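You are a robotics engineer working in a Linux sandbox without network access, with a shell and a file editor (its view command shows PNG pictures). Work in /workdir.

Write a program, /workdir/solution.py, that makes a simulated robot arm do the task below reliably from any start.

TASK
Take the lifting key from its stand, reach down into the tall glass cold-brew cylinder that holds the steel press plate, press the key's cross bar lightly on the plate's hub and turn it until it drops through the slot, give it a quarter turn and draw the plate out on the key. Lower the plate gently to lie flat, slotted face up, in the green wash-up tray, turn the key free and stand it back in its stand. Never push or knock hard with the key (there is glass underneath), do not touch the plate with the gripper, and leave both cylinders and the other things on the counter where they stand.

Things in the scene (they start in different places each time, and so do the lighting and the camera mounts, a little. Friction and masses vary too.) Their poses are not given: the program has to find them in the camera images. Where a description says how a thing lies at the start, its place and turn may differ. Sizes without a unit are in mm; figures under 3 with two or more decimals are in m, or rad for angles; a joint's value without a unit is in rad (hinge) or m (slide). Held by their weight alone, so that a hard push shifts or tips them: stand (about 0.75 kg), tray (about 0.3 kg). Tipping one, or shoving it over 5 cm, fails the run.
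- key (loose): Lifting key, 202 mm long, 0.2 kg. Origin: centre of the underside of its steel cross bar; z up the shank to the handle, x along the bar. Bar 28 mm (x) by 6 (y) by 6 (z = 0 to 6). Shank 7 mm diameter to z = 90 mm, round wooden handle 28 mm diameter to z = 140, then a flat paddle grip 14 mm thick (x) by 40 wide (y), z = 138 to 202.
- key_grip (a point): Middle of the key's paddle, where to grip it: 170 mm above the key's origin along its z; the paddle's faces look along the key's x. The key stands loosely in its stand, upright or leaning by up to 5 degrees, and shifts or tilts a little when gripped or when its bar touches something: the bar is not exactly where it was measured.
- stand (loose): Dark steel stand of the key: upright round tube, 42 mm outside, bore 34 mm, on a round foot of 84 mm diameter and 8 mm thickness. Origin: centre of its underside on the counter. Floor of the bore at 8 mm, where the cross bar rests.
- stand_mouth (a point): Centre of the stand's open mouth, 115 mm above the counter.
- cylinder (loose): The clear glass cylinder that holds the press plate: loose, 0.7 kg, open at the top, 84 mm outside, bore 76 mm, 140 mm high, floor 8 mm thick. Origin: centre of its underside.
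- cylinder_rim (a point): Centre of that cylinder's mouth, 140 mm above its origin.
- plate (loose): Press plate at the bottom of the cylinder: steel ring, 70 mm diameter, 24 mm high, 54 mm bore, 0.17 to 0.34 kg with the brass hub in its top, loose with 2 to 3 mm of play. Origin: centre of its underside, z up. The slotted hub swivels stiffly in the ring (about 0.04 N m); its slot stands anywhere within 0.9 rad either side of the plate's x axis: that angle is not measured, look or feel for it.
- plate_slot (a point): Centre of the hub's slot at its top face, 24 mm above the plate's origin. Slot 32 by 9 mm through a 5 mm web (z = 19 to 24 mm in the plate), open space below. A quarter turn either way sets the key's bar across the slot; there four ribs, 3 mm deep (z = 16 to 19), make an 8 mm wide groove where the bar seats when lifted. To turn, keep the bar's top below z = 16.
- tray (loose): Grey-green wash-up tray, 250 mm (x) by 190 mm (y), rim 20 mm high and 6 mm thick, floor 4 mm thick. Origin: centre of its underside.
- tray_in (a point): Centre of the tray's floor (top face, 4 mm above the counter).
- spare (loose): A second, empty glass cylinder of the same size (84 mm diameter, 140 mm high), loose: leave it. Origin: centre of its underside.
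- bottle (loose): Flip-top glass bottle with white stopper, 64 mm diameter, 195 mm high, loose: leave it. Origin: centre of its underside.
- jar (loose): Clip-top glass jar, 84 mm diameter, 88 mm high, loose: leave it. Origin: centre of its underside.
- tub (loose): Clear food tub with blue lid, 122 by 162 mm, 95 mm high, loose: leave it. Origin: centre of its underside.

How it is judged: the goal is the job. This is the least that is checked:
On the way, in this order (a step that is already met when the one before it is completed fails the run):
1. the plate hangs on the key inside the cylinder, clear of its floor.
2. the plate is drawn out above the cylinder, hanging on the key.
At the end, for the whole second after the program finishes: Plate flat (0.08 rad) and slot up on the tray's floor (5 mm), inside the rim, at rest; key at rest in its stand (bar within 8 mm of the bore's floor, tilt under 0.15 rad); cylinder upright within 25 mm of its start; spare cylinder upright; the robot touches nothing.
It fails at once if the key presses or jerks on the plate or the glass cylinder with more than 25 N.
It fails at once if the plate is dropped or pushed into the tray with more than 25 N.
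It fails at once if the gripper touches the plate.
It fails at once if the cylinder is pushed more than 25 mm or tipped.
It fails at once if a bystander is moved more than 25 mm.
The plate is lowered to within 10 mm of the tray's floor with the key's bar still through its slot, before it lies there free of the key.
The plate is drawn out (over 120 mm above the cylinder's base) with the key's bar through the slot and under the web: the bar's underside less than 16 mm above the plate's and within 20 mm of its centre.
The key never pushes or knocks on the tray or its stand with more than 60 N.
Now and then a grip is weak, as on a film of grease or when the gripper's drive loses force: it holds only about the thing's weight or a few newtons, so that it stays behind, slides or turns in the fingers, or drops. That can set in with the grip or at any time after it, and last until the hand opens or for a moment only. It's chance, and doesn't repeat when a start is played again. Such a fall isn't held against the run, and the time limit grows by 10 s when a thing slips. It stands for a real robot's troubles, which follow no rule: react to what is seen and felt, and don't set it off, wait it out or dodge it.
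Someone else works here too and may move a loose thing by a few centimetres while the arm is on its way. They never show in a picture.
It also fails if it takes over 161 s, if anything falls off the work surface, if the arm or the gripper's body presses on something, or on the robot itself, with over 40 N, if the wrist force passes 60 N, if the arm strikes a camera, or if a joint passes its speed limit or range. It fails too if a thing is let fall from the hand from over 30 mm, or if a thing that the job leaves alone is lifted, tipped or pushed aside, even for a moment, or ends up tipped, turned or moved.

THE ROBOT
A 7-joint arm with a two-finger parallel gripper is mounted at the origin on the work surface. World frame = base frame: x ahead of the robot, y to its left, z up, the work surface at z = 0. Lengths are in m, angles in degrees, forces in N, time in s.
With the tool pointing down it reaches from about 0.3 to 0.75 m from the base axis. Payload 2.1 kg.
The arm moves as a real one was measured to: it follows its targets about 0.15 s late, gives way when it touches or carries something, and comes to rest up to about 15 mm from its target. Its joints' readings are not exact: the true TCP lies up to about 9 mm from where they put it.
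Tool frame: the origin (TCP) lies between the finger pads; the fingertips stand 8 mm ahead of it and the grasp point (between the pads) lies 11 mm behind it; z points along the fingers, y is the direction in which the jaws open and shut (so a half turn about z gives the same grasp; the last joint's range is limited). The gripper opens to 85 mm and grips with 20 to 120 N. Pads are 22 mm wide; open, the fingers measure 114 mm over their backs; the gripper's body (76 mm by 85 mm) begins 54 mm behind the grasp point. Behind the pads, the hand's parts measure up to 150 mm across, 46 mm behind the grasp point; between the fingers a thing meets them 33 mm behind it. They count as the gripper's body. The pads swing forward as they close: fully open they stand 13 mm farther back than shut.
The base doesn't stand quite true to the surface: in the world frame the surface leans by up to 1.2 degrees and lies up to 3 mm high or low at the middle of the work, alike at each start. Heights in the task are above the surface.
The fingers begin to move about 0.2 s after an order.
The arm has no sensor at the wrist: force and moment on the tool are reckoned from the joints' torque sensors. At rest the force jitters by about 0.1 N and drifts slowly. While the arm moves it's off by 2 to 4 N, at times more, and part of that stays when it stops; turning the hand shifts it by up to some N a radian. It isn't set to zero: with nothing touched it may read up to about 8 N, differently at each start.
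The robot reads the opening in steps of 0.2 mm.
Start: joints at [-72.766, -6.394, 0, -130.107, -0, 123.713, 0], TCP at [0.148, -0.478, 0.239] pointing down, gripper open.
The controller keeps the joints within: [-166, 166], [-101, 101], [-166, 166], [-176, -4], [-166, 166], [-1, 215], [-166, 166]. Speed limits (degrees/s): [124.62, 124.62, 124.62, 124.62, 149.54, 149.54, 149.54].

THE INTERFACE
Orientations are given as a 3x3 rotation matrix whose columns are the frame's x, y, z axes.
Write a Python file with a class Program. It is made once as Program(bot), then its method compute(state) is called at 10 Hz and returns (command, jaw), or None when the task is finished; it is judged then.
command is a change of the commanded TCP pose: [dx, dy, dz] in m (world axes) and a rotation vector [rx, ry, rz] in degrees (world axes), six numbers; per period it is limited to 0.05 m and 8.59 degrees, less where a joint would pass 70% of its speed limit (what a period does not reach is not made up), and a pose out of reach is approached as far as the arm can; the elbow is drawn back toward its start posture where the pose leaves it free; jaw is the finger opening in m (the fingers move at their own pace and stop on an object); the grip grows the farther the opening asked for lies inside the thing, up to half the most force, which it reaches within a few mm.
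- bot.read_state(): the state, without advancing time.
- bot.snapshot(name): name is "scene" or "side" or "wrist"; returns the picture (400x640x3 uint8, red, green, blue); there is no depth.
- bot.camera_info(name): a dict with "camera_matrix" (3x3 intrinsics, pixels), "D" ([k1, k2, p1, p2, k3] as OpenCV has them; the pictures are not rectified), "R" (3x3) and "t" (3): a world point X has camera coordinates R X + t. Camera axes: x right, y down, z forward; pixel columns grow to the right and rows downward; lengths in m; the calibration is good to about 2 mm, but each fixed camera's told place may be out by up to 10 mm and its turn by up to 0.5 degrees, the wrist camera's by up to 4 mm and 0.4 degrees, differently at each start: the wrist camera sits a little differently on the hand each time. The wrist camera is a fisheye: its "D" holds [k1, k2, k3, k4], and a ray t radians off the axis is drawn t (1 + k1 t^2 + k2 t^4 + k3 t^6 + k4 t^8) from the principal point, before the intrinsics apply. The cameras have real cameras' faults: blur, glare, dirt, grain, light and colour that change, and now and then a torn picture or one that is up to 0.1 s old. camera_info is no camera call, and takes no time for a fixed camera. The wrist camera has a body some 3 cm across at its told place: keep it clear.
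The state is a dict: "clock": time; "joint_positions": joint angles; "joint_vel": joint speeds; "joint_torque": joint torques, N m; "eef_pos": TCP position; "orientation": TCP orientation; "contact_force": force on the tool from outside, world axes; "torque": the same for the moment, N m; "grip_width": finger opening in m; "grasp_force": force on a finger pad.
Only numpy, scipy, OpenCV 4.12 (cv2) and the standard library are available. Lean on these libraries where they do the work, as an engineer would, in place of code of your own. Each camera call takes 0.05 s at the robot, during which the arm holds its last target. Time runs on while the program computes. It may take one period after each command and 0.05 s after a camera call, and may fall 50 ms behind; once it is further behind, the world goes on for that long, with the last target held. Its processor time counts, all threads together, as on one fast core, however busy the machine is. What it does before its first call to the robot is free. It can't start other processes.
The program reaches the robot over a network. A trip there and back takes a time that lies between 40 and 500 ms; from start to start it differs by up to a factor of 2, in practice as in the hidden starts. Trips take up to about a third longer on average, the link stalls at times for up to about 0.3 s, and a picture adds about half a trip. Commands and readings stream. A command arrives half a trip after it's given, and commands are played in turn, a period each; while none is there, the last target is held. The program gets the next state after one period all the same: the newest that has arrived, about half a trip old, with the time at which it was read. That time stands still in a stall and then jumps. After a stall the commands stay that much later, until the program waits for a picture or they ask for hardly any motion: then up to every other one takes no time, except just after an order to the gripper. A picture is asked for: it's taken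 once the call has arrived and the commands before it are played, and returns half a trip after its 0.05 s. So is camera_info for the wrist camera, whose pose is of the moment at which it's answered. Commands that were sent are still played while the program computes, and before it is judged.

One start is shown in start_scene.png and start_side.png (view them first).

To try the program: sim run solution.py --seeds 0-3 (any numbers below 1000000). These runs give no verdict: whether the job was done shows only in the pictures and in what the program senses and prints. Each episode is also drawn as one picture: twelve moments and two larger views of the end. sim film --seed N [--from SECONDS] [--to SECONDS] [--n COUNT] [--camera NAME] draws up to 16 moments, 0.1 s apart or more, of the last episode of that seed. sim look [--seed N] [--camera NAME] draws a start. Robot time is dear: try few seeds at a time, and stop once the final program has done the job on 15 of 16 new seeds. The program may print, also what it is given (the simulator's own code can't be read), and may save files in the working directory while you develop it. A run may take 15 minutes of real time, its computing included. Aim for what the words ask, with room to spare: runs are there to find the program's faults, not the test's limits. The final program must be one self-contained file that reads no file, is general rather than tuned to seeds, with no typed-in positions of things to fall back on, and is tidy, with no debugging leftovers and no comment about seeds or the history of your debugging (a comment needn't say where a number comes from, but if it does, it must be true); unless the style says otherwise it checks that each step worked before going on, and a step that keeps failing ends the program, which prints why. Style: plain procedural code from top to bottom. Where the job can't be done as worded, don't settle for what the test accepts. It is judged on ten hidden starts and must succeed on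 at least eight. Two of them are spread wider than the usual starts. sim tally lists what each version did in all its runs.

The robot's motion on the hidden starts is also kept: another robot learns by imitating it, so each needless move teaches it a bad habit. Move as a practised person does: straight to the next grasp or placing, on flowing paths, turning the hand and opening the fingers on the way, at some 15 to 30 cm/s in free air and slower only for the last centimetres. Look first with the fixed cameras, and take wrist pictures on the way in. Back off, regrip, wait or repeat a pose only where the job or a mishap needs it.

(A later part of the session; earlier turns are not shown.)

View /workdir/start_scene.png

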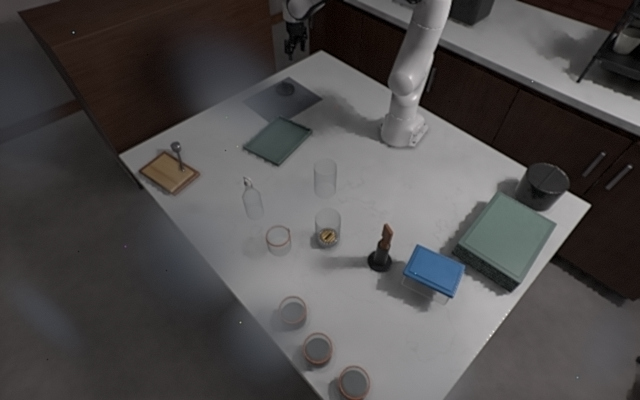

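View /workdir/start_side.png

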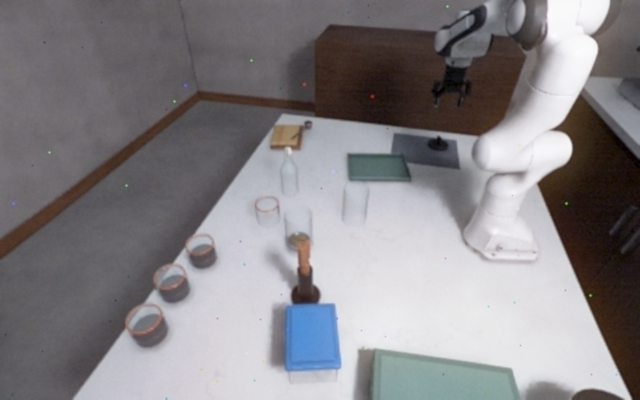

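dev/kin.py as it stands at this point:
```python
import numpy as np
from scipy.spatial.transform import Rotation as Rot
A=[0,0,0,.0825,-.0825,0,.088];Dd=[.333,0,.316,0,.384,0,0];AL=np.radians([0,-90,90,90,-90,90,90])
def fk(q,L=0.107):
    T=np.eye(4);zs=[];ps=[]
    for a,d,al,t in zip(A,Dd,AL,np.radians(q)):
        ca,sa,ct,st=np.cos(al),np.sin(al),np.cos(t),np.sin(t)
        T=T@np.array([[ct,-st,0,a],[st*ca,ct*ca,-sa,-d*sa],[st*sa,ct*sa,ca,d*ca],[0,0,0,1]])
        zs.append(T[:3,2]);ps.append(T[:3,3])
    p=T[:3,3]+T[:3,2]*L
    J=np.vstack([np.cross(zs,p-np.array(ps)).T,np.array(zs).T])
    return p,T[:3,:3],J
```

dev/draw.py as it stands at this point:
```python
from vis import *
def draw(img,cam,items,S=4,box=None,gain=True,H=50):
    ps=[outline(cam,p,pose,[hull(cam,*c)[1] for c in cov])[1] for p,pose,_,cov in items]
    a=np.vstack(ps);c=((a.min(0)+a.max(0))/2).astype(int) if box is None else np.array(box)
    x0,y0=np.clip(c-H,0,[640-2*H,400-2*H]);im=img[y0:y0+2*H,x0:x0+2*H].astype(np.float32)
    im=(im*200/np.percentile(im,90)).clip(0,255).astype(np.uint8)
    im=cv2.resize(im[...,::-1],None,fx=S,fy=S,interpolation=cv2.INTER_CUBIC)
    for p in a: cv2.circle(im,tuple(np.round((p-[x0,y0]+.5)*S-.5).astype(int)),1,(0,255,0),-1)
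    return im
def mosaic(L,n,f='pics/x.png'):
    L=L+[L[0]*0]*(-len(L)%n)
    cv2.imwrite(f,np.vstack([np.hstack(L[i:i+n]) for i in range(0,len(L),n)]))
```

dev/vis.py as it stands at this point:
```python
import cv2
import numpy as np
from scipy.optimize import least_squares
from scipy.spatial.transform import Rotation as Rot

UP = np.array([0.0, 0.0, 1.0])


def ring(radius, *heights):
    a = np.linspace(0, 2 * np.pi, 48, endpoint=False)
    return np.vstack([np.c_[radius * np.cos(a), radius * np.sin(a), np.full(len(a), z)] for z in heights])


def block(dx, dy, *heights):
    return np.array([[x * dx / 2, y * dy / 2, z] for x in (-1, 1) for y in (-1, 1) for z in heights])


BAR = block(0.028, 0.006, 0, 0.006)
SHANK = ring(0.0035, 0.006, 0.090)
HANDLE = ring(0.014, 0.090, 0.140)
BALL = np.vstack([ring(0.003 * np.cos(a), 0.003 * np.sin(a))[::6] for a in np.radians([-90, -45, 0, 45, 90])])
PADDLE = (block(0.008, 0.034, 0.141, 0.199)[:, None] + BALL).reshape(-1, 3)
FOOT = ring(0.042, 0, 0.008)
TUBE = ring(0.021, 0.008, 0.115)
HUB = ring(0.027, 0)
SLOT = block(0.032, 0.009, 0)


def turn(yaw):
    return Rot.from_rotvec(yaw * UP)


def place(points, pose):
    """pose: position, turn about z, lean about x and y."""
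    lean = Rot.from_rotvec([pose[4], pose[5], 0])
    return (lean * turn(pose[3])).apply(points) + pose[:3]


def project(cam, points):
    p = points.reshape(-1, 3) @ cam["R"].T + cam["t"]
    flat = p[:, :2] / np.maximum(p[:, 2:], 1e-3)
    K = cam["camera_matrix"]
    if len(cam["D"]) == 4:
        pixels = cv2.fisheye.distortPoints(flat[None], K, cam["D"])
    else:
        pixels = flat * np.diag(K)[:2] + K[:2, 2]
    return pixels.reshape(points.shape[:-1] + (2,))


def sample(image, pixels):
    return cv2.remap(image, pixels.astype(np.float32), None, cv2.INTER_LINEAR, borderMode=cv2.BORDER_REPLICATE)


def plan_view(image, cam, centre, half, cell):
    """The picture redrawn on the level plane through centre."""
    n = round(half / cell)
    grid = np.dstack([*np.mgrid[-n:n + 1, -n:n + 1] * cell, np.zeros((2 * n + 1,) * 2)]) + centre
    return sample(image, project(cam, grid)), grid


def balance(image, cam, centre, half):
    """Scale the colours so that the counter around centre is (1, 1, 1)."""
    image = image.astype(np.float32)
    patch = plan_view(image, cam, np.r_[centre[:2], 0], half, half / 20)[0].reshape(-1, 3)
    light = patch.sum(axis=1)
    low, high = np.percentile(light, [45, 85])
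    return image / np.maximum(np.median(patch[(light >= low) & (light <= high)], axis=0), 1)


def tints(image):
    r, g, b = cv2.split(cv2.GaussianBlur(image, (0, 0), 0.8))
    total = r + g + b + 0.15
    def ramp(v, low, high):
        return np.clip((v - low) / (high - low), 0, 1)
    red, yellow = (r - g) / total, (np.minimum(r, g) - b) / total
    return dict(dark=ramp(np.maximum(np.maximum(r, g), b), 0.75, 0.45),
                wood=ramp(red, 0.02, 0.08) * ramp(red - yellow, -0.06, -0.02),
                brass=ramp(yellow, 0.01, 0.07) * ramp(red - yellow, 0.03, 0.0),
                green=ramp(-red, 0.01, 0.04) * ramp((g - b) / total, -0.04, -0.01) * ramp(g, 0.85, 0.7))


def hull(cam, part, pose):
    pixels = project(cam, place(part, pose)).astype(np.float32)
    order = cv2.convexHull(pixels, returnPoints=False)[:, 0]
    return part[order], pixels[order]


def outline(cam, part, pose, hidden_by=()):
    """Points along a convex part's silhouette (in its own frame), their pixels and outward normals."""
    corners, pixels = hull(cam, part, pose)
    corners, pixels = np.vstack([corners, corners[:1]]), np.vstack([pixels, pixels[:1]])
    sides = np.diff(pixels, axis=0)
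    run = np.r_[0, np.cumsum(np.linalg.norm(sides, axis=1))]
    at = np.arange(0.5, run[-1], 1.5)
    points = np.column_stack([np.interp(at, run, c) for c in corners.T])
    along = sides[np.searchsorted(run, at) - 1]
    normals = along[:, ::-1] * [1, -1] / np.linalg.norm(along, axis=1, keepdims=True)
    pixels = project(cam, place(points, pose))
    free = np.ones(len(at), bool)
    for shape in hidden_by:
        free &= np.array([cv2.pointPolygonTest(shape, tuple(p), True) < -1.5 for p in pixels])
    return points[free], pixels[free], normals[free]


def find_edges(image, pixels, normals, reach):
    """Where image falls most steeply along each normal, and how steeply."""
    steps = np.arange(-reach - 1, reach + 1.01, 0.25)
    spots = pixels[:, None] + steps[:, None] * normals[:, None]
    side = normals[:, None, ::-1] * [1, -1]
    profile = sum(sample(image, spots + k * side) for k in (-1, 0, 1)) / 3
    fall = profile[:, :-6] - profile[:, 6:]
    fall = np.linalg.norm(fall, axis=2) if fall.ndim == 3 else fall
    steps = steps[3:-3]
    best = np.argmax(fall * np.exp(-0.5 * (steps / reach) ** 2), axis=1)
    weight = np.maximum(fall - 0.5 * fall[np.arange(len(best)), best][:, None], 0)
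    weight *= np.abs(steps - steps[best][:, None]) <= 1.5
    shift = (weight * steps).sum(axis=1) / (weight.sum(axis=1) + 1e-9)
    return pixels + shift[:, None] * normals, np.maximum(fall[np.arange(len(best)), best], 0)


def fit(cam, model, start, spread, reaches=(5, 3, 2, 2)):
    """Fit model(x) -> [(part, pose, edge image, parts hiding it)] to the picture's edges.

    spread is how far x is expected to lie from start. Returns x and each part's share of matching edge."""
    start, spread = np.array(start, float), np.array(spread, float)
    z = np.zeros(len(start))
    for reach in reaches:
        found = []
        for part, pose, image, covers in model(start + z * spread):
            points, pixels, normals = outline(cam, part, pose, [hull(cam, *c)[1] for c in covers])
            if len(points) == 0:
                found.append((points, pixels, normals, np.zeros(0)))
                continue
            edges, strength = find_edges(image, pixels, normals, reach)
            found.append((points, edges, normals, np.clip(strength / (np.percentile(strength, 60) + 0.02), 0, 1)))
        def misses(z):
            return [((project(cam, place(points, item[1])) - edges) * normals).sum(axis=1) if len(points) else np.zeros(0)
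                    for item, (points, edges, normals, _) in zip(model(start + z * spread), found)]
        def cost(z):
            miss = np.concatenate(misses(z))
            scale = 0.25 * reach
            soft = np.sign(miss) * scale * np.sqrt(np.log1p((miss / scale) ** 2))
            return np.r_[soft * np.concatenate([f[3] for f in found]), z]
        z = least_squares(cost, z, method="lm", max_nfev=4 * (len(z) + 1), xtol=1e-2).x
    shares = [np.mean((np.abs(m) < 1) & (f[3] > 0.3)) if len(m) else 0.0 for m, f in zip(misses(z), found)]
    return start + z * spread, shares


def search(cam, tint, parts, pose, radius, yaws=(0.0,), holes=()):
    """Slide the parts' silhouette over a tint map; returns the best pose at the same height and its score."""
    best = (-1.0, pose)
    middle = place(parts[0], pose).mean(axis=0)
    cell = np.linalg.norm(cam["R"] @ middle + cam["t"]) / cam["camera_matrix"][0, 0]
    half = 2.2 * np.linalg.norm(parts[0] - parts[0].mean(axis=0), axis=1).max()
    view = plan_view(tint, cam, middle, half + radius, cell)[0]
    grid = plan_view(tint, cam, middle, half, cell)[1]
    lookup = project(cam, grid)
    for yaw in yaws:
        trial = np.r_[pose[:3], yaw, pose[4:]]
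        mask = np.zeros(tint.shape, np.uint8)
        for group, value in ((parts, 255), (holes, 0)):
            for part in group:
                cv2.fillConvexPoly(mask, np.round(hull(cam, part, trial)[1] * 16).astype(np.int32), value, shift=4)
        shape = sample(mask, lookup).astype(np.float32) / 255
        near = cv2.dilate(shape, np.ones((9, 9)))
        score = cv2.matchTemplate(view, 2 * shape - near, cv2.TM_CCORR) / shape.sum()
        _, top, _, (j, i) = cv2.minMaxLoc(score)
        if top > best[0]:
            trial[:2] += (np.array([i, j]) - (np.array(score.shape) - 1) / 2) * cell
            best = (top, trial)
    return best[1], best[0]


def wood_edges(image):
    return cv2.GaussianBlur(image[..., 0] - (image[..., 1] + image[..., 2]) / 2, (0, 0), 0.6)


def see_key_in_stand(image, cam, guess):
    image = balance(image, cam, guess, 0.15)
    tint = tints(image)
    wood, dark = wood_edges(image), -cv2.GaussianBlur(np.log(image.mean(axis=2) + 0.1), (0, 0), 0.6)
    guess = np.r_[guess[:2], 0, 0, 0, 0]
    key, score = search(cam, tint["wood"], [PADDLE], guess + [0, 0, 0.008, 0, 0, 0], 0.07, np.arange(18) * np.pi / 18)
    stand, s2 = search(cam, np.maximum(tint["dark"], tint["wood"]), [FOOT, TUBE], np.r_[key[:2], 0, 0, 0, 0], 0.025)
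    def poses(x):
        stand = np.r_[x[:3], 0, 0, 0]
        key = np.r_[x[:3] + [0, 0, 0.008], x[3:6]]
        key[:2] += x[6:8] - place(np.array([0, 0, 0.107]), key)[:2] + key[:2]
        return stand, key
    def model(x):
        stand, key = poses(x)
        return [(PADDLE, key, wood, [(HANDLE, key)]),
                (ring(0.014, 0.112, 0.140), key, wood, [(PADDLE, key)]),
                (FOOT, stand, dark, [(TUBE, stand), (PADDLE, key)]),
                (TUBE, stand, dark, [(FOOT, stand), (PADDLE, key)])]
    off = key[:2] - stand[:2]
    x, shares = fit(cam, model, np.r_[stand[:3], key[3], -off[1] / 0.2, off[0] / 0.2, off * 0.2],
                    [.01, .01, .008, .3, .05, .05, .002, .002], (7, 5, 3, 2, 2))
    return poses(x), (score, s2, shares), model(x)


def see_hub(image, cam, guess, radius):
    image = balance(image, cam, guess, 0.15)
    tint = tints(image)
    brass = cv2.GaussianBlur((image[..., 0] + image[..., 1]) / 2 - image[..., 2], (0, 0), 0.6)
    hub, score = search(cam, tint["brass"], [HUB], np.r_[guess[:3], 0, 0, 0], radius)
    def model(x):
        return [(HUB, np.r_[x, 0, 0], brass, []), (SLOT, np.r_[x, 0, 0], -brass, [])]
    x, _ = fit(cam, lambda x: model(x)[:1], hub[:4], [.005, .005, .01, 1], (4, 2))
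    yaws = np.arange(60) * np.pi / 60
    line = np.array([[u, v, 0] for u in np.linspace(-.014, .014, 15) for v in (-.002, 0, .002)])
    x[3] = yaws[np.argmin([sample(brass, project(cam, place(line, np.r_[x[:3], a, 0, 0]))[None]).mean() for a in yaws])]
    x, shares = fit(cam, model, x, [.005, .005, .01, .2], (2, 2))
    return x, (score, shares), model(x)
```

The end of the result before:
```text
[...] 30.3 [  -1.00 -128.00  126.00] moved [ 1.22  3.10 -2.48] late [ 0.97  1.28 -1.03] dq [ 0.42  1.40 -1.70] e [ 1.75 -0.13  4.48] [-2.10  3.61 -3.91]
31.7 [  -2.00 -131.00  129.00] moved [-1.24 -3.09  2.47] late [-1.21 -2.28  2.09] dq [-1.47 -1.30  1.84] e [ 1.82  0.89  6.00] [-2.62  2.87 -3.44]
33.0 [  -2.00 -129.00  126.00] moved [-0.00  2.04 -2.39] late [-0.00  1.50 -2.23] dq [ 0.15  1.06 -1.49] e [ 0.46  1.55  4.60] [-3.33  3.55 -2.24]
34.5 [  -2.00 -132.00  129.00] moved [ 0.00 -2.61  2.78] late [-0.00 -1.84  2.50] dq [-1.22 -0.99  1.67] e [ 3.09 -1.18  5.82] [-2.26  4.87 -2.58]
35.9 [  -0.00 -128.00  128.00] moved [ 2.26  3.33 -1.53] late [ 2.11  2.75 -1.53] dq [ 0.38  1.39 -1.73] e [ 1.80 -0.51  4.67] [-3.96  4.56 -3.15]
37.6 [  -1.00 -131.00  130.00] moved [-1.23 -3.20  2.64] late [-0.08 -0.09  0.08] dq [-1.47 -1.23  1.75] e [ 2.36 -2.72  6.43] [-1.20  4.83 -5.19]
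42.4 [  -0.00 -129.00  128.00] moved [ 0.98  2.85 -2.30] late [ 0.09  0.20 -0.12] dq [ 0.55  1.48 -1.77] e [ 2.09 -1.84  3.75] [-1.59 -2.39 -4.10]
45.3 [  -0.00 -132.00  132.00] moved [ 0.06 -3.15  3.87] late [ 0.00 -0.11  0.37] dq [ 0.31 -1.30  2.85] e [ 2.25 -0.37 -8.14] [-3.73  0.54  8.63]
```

```bash
cd /workdir; cat > dev/fit3.py <<'E'
import pickle,glob,numpy as np,sys
from kin import *
from scipy.optimize import least_squares
np.set_printoptions(precision=2,suppress=True,linewidth=220,sign=' ',floatmode='fixed')
L=.2724
q0=np.array([-72.766, -6.394, 0, -130.107, -0, 123.713, 0])
KN=float(sys.argv[1])
data=[]
for f in sorted(glob.glob('data/p1_*')+glob.glob('data/r_*')):
    log=pickle.load(open(f,'rb'))[0]
    p0,R0,_=fk(q0,L);dp=p0-log[0][0]['eef_pos'];dR=log[0][0]['orientation'].T@R0
    if 'p1' in f: C=[(l[1]+dp,l[2]@dR) for l in log]
    else: C=[(l[4][:3,3]+dp,l[4][:3,:3]@dR) for l in log]
    q=q0.copy();S=[];held=0
    for i in range(len(log)-1):
        s=log[i][0]
        if 'r_' in f and s['clock']>39.5:break
        if s['grip_width']<.02 and s['eef_pos'][2]>.19:held=1
        tgt=None
        if i>8 and (s['clock']-log[i-1][0]['clock']>.45 and np.abs(s['joint_vel'][[1,3,5]]).max()<.3 or (np.linalg.norm(C[i-1][0]-C[i-6][0])<1e-5 and np.linalg.norm(C[i][0]-C[i-1][0])>1e-5 and np.abs(s['joint_vel'][[1,3,5]]).max()<1.5)) and not (s['grip_width']<.07 and not held and s['eef_pos'][2]<.2): tgt=np.radians(s['joint_positions'])
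        if tgt is not None: S+= [S[-1][:3]+(None,)]*4+[S[-1][:3]+(tgt,)]
        p,R=C[i]
        for n in range(3):
            pp,RR,J=fk(q,L);Ji=np.linalg.pinv(J)
            q=q+np.degrees(Ji@np.r_[p-pp,Rot.from_matrix(R@RR.T).as_rotvec()])
            if n==0:q=q-KN*(np.eye(7)-Ji@J)[:,2]*q[2]
        S.append((np.radians(q),J,held,None))
    data.append(S)
def sim(X,show=False):
    X=np.atleast_2d(X);B=len(X);out=[]
    f=X[:,:7];b=X[:,7:14];kx=X[:,14]*100;kr=X[:,15]*10;kq=np.array([40,30,50,25,35,25,10.])*X[:,16:23]
    for S in data:
        q=np.tile(np.radians(q0),(B,1));fr=np.zeros((B,7))
        for qd,J,held,tgt in S:
            V=J[:3].T@J[:3];W=J[3:].T@J[3:]
            K=kx[:,None,None]*V+kr[:,None,None]*W+kq[:,:,None]*np.eye(7)
            A=K+(37*V+2*W+np.diag([4,6,5,5,3,2,1.]))/.1
            r=np.einsum('bij,bj->bi',K,qd-q)-b-held*1.96*J[2]-X[:,23:24]*J[2]
            Ai=np.linalg.inv(A);d=np.einsum('bij,bj->bi',Ai,r-fr)
            for it in range(14):
                for j in range(7):
                    n=np.clip(fr[:,j]+d[:,j]/Ai[:,j,j],-f[:,j],f[:,j]);d-=Ai[:,:,j]*(n-fr[:,j])[:,None];fr[:,j]=n
            q=q+d
            if tgt is not None:
                e=(q-tgt)@J.T;e[:,:3]+=np.cross(e[:,3:],[0,0,-.16])
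                out.append(e*[1e3,1e3,1e3,100,100,50])
    return np.hstack(out)
x0=np.r_[1,1.1,1,.9,.7,1.2,.3,0,-.7,0,.6,0,.3,0,4,1.5,np.ones(7),0]
sg=np.r_[np.ones(14),2,1,np.ones(7)*.05,3]
def fun(x): return np.r_[sim(x)[0],(x-x0)/sg]
def jac(x):
    R=sim(np.vstack([x,x+np.eye(len(x))*.03]));return np.vstack([((R[1:]-R[0])/.03).T,np.diag(1/sg)])
r=least_squares(fun,x0,jac,loss='soft_l1',f_scale=.7,max_nfev=14);x=r.x
print(KN,r.cost,'f',x[:7],'b',x[7:14],'k',x[14:]);E=sim(x)[0].reshape(-1,6);print(len(E),np.percentile(np.abs(E),[50,90],axis=0))
E
for k in 0.05 0.065 0.1; do OMP_NUM_THREADS=1 python3 dev/fit3.py $k & done; wait
```

```text
0.065 153.70821091999983 f [ 1.48  0.86  0.44  0.62  1.10  1.06  0.29] b [ 0.30 -0.67 -0.56  0.79  0.01  0.21 -0.07] k [ 4.99  0.77  1.01  0.99  1.00  1.04  1.04  1.00  0.99  0.37]
86 [[ 1.08  1.08  0.90  0.17  0.13  0.19]
 [ 2.30  2.79  1.87  1.14  0.37  0.59]]
0.05 172.05946237105002 f [ 0.87  0.86  0.31  0.68  1.09  1.06  0.24] b [ 0.52 -0.61 -0.66  0.80  0.06  0.21 -0.07] k [ 5.19  0.72  1.01  1.00  1.02  1.03  1.03  1.00  0.99  0.61]
86 [[ 0.96  1.51  0.90  0.32  0.16  0.19]
 [ 2.37  2.76  1.82  1.11  0.39  0.67]]
0.1 155.88865106870946 f [ 1.32  0.87  0.47  0.67  1.10  1.09  0.30] b [ 0.21 -0.48 -0.27  0.68 -0.01  0.22 -0.06] k [ 5.62  0.86  1.01  0.99  1.00  1.04  1.02  1.00  0.99  1.07]
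86 [[ 1.01  1.06  0.93  0.20  0.16  0.18]
 [ 2.39  2.55  3.14  0.54  0.38  0.52]]
```

```bash
cd /workdir; cat > dev/vis2.py <<'E'

FINGER = block(0.03, 0.022, GRIP_HEIGHT - 0.019, 0.25) + [-0.022, 0, 0]
NOWHERE = np.zeros(6)


def see_key_in_hand(image, cam, white, last, with_bar):
    """cam is in the hand's frame."""
    image = image / white
    tint, wood = tints(image)["wood"], wood_edges(image)
    colour = cv2.GaussianBlur(image, (0, 0), 0.6)
    def pose(x):
        key = np.r_[x[:3], 0, x[3:5]]
        key[:3] += GRIP_HEIGHT * UP - place(GRIP_HEIGHT * UP, key * [0, 0, 0, 1, 1, 1])
        return key
    def model(x):
        key = pose(x)
        finger = (FINGER, NOWHERE)
        parts = [(PADDLE, key, wood, [(HANDLE, key), finger]), (HANDLE, key, wood, [(PADDLE, key), finger]),
                 (SHANK[:, :], key, colour, [(HANDLE, key), (BAR if with_bar else ring(.006,0,.03), key)])]
        return parts + [(BAR, key, colour, [(SHANK, key)])] * with_bar
    start = np.r_[place(GRIP_HEIGHT * UP, last) - GRIP_HEIGHT * UP, last[4:]]
    x, _ = fit(cam, lambda x: model(x)[:2], start, [.003, .006, .005, .06, .005], (9, 6, 3))
    x, shares = fit(cam, model, x, [.003, .003, .003, .02, .005], (3, 2, 2))
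    return pose(x), shares, model(x)
E
cat > dev/c.py <<'E'
import pickle,sys,time
from types import SimpleNamespace
from draw import *
exec(open('dev/arm.py').read());exec(open('dev/vis2.py').read())
np.set_printoptions(precision=2,suppress=True,linewidth=220)
L=[]
for f in sys.argv[1:]:
    log,pics,_=pickle.load(open(f,'rb'))
    lens,st=pics[0][2:4];T=np.eye(4);T[:3,:3],T[:3,3]=lens['R'],lens['t'];mount=T@tool(st);M=mount@SEAT
    cam=dict(lens,R=M[:3,:3],t=M[:3,3])
    P=[p for p in pics if p[0]=='pic' and p[1]=='wrist']
    for k in (3,4,5,6,7,8):
        im=P[k][2];t=time.process_time()
        white=np.median(im[60:200,200:420].reshape(-1,3),axis=0).astype(np.float32)
        key,q,items=see_key_in_hand(im,cam,white,np.zeros(6),True)
        print(key[:3]*1000,np.degrees(key[4:]),np.array(q),round(time.process_time()-t,2))
        L.append(draw(im,cam,items,3,H=65,box=(290,245))[:,30:-30])
mosaic(L,6)
E
OMP_NUM_THREADS=1 python3 dev/c.py data/r_6439.pkl data/r_6442.pkl data/r_6440.pkl
```

View /workdir/pics/x.png

```text
[ 0.2  -2.06 10.92] [ 1.35 -0.  ] [0.28 0.13 0.5  0.52] 0.21
[ -0.74 -19.95  12.7 ] [-3.75  0.08] [0.37 0.14 0.27 0.57] 0.23
[  0.46 -21.38  10.95] [-4.56 -0.07] [0.36 0.12 0.08 0.4 ] 0.12
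[  7.67 -22.27   0.78] [-9.11 -0.72] [0.46 0.27 0.5  0.4 ] 0.11
[ 2.1  -7.72  7.08] [-4.19 -0.11] [0.67 0.18 0.33 0.14] 0.14
[ 1.   -9.17  8.35] [-4.27  0.03] [0.7  0.19 0.12 0.23] 0.14
[-1.42  1.49  8.07] [0.55 0.37] [0.76 1.   1.   0.86] 0.07
[-2.26 -1.61 10.5 ] [0.1  0.46] [0.52 0.5  1.   0.86] 0.11
[-2.42 -1.73 10.76] [0.12 0.48] [0.52 0.51 1.   0.86] 0.08
[-1.56  3.09 10.63] [1.61 0.16] [0.73 1.   0.86 0.45] 0.11
[-1.84 -0.34  8.9 ] [0.13 0.42] [0.73 0.77 1.   0.59] 0.1
[-1.48  1.85  8.22] [0.71 0.37] [0.76 1.   0.89 0.21] 0.09
[ 1.25 29.45 -4.81] [ 5.22 -0.17] [0.54 0.9  1.   0.44] 0.1
[ -0.07 -16.15   6.81] [-5.11 -0.29] [0.55 0.18 0.53 0.93] 0.08
[ -0.35 -22.19   6.73] [-7.44 -0.12] [0.52 0.22 0.53 0.52] 0.11
[ 0.38 22.87  0.61] [ 2.85 -0.15] [0.58 0.91 0.8  0.36] 0.09
[ 0.38 23.82  1.77] [ 3.5  -0.25] [0.47 0.88 0.82 0.39] 0.08
[-0.38 18.33  4.23] [1.75 0.05] [0.39 0.61 1.   1.  ] 0.09
```

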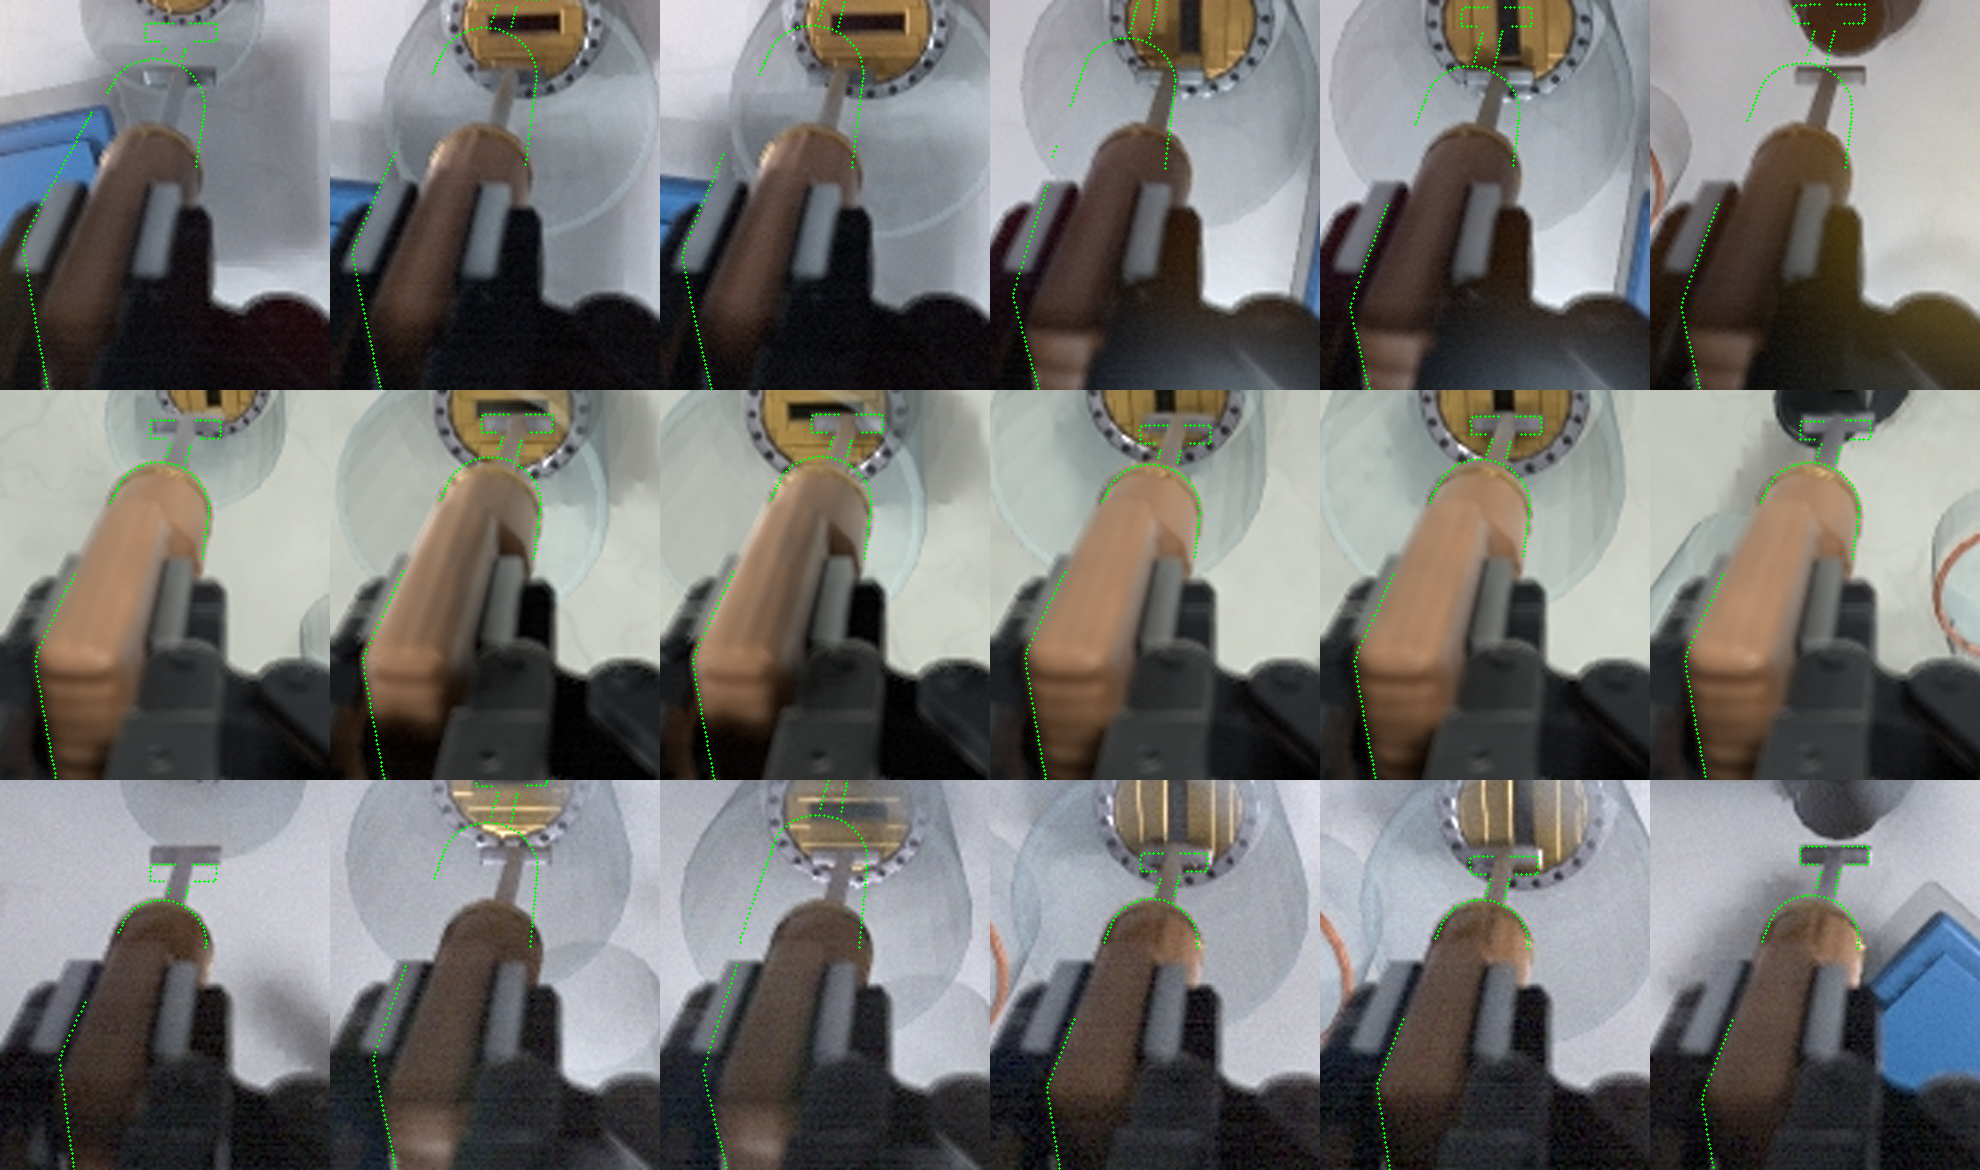

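```bash
cd /workdir; cat > dev/vis2.py <<'E'

FINGER = block(0.03, 0.022, GRIP_HEIGHT - 0.019, 0.25) + [-0.022, 0, 0]
NOWHERE = np.zeros(6)


def contrast(cam, items, poses, gap):
    """For each pose, how sharply the pictures fall across the parts' outlines."""
    poses = np.array(poses)
    frames = Rot.from_rotvec(np.c_[poses[:, 4:], 0 * poses[:, 3]]) * Rot.from_rotvec(poses[:, 3:4] * UP)
    total = 0
    for part, pose, image, covers in items:
        points, _, normals = outline(cam, part, pose, [hull(cam, *c)[1] for c in covers])
        pixels = project(cam, points @ frames.as_matrix().transpose(0, 2, 1) + poses[:, None, :3])
        fall = sample(image, pixels - gap * normals) - sample(image, pixels + gap * normals)
        total = total + (np.sqrt(np.linalg.norm(fall, axis=2)) if fall.ndim == 3 else fall).sum(axis=1)
    return total


def see_key_in_hand(image, cam, white, last, with_bar):
    """cam is in the hand's frame."""
    image = image / white
    tint, wood = tints(image)["wood"], wood_edges(image)
    colour = cv2.GaussianBlur(image, (0, 0), 0.6)
    def pose(x):
        """x: the shank's top (3), the bar's place (2)."""
        axis = np.r_[x[:2] - x[3:], 0.09]
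        axis /= np.linalg.norm(axis)
        return np.r_[x[:3] - 0.09 * axis, 0, -axis[1], axis[0]]
    def model(x, wood=wood):
        key = pose(x)
        finger = (FINGER, NOWHERE)
        parts = [(PADDLE, key, wood, [(HANDLE, key), finger]), (HANDLE, key, wood, [(PADDLE, key), finger]),
                 (SHANK, key, colour, [(HANDLE, key), (BAR if with_bar else ring(.006,0,.03), key)])]
        return parts + [(BAR, key, colour, [(SHANK, key)])] * with_bar
    x = np.r_[place(0.09 * UP, last), last[:2]]
    tries = [x + [u, v, 0, u, 2 * v] for u in np.arange(-.005, .0051, .001) for v in np.arange(-.03, .03, .001)]
    x = tries[np.argmax(contrast(cam, model(x, tint)[1:2], [pose(t) for t in tries], 2.5))]
    x, _ = fit(cam, lambda x: model(x)[:2], x, [.003, .003, .004, .003, .008], (6, 3))
    tries = [x + [0, 0, 0, u, v] for u in np.arange(-.004, .0041, .0005) for v in np.arange(-.012, .012, .0005)]
    x = tries[np.argmax(contrast(cam, model(x)[2:], [pose(t) for t in tries], 1))]
    x, shares = fit(cam, model, x, [.003, .003, .003, .002, .002], (3, 2, 2))
    return pose(x), shares, model(x)
E
OMP_NUM_THREADS=1 python3 dev/c.py data/r_6439.pkl data/r_6442.pkl data/r_6440.pkl
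```

View /workdir/pics/x.png

```text
Traceback (most recent call last):
  File "/workdir/dev/c.py", line 15, in <module>
    key,q,items=see_key_in_hand(im,cam,white,np.zeros(6),True)
                ~~~~~~~~~~~~~~~^^^^^^^^^^^^^^^^^^^^^^^^^^^^^^^
  File "<string>", line 40, in see_key_in_hand
  File "<string>", line 13, in contrast
  File "/workdir/dev/vis.py", line 47, in project
    return pixels.reshape(points.shape[:-1] + (2,))
           ^^^^^^^^^^^^^^
AttributeError: 'NoneType' object has no attribute 'reshape'
```

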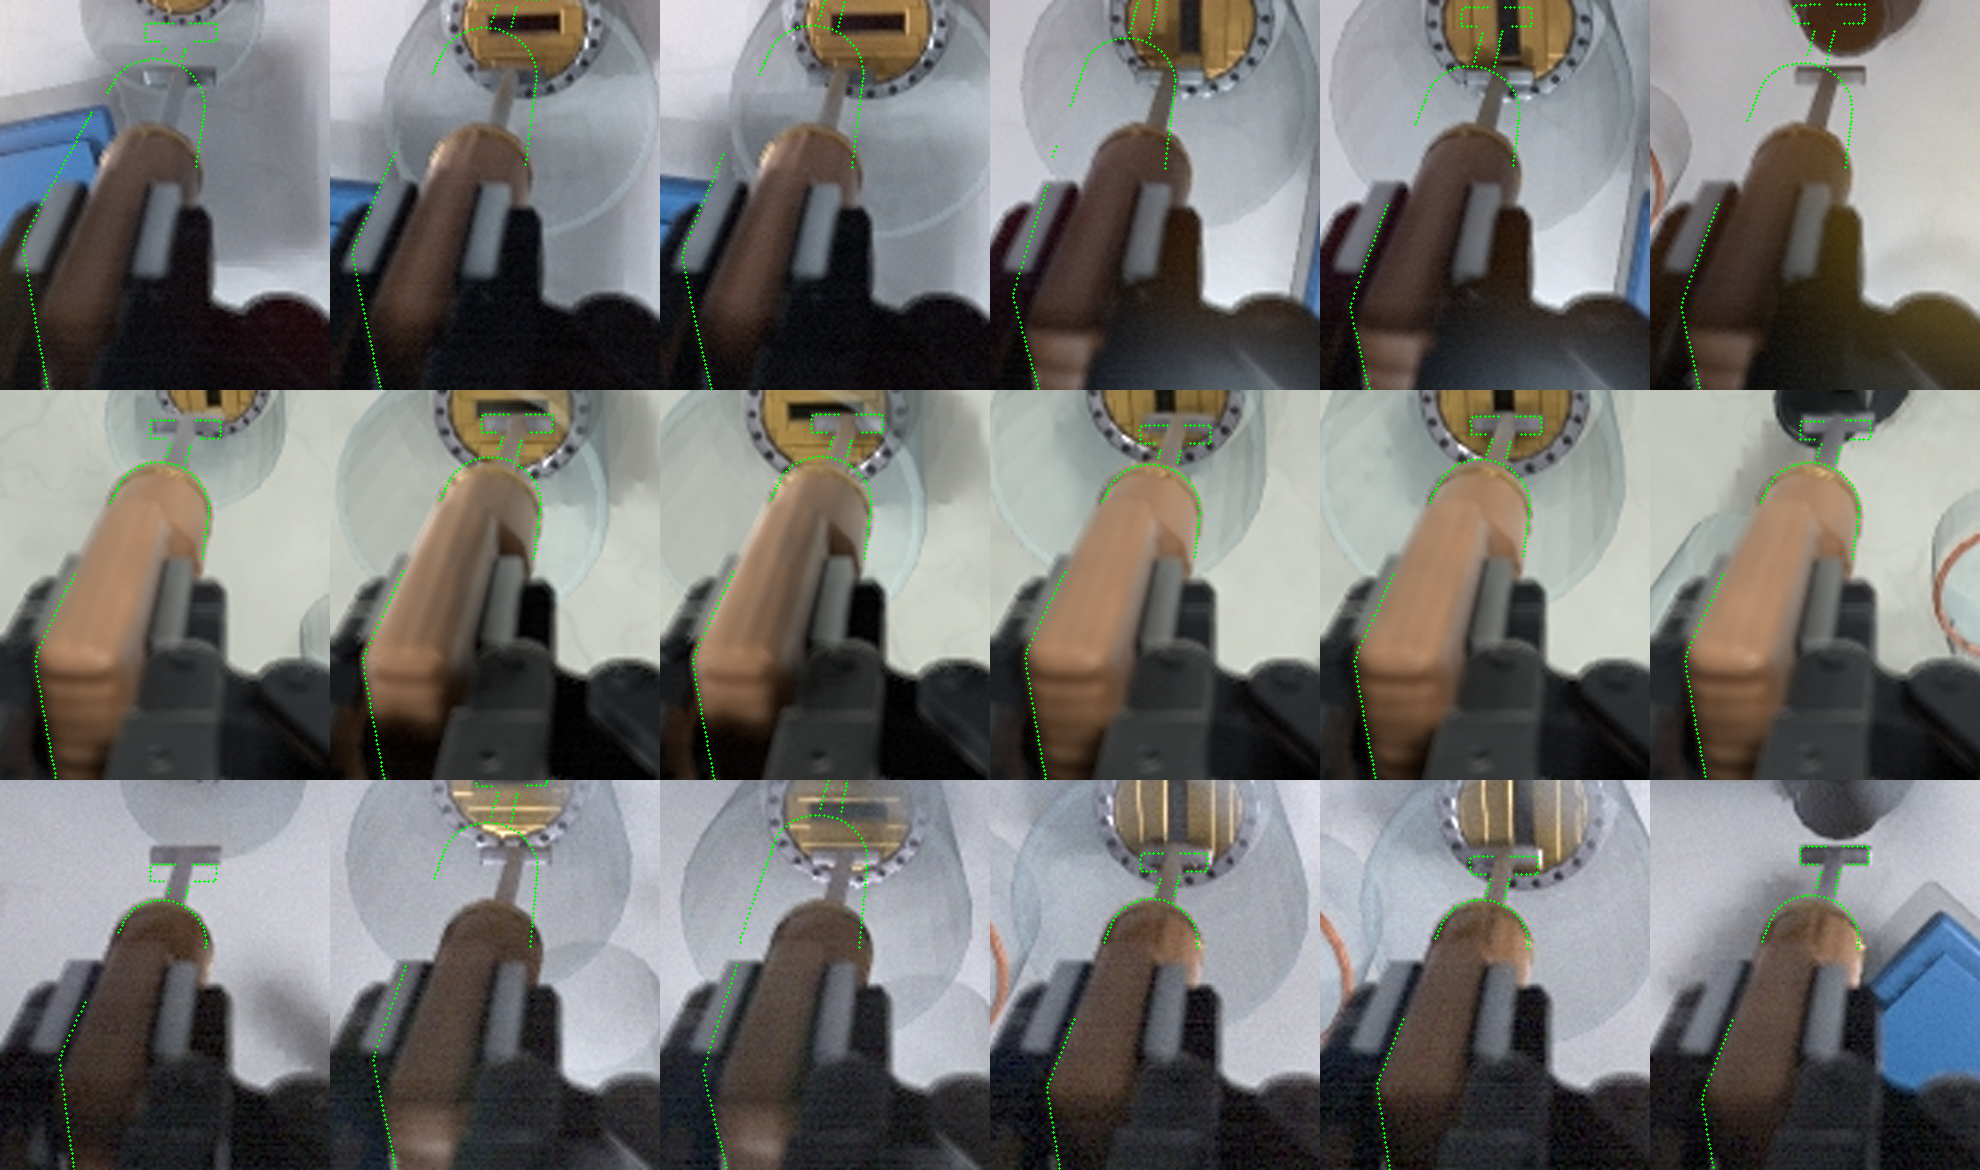

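```bash
cd /workdir; python3 - <<'E'
s=open('dev/vis.py').read()
s=s.replace('if len(cam["D"]) == 4:','if len(cam["D"]) == 4 and len(flat):')
open('dev/vis.py','w').write(s)
s=open('dev/vis2.py').read()
s=s.replace("np.r_[x[:2] - x[3:], 0.09]","np.r_[-x[3:], 0.09]")
s=s[:s.index("    x = np.r_[place(0.09")]+'''    x = np.r_[place(0.09 * UP, last), 0, 0]
    x[4] = last[1] - x[1]
    tries = [x + [u, v, 0, 0, v / 2] for u in np.arange(-.005, .0051, .001) for v in np.arange(-.03, .03, .001)]
    x = tries[np.argmax(contrast(cam, model(x, tint)[1:2], [pose(t) for t in tries], 2.5))]
    x, _ = fit(cam, lambda x: model(x)[:2], x, [.003, .003, .002, .0001, .008], (6, 3))
    tries = [x + [0, 0, 0, u, v] for u in np.arange(-.002, .0021, .0005) for v in np.arange(-.012, .012, .0005)]
    x = tries[np.argmax(contrast(cam, model(x)[2:], [pose(t) for t in tries], 1))]
    x, shares = fit(cam, model, x, [.003, .003, .002, .001, .002], (3, 2, 2))
    return pose(x), shares, model(x)
'''
open('dev/vis2.py','w').write(s)
E
OMP_NUM_THREADS=1 python3 dev/c.py data/r_6439.pkl data/r_6442.pkl data/r_6440.pkl
```

View /workdir/pics/x.png

```text
[ 1.51 20.23 -1.15] [0.2  0.96] [0.54 0.69 0.76 0.79] 0.21
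[ 1.93 22.25 -0.69] [1.4 0.7] [0.48 0.76 0.93 0.46] 0.12
[ 1.84 22.08 -0.7 ] [1.23 0.72] [0.45 0.74 1.   0.79] 0.09
[ 2.32 21.67  0.45] [1.13 0.48] [0.7  0.86 1.   0.63] 0.09
[ 2.62 21.2   0.68] [0.93 0.34] [0.66 0.94 1.   0.67] 0.09
[ 1.84 19.53 -0.47] [-0.4   0.66] [0.42 0.86 1.   1.  ] 0.11
[-1.81  2.05  4.75] [0.09 0.83] [0.77 0.93 1.   0.77] 0.09
[ 0.08 -5.57  2.18] [-4.33  0.55] [0.26 0.35 0.   0.77] 0.13
[-2.46  0.03  3.44] [-0.86  1.29] [0.48 0.49 1.   0.93] 0.09
[-2.59  0.01  4.23] [-0.81  1.18] [0.74 0.85 0.92 0.93] 0.1
[-2.06  0.22  4.94] [-0.61  0.94] [0.74 0.89 1.   0.93] 0.09
[-2.25  0.79  3.29] [-0.68  1.14] [0.77 0.93 0.75 0.97] 0.1
[ 0.35 20.55 -2.57] [ 0.56 -0.04] [0.5  0.8  1.   0.93] 0.1
[-1.39 15.56 -0.96] [-1.9   0.82] [0.49 0.87 1.   0.53] 0.09
[ 0.08 24.48  0.35] [3.61 0.22] [0.6  1.   1.   0.82] 0.09
[ 1.03 29.16  1.2 ] [ 6.24 -0.92] [0.4  0.8  0.75 0.64] 0.09
[-1.22 19.99 -0.23] [0.88 0.86] [0.39 0.92 0.86 0.77] 0.09
[-0.31 19.38  0.46] [0.88 0.51] [0.36 0.89 1.   1.  ] 0.09
```

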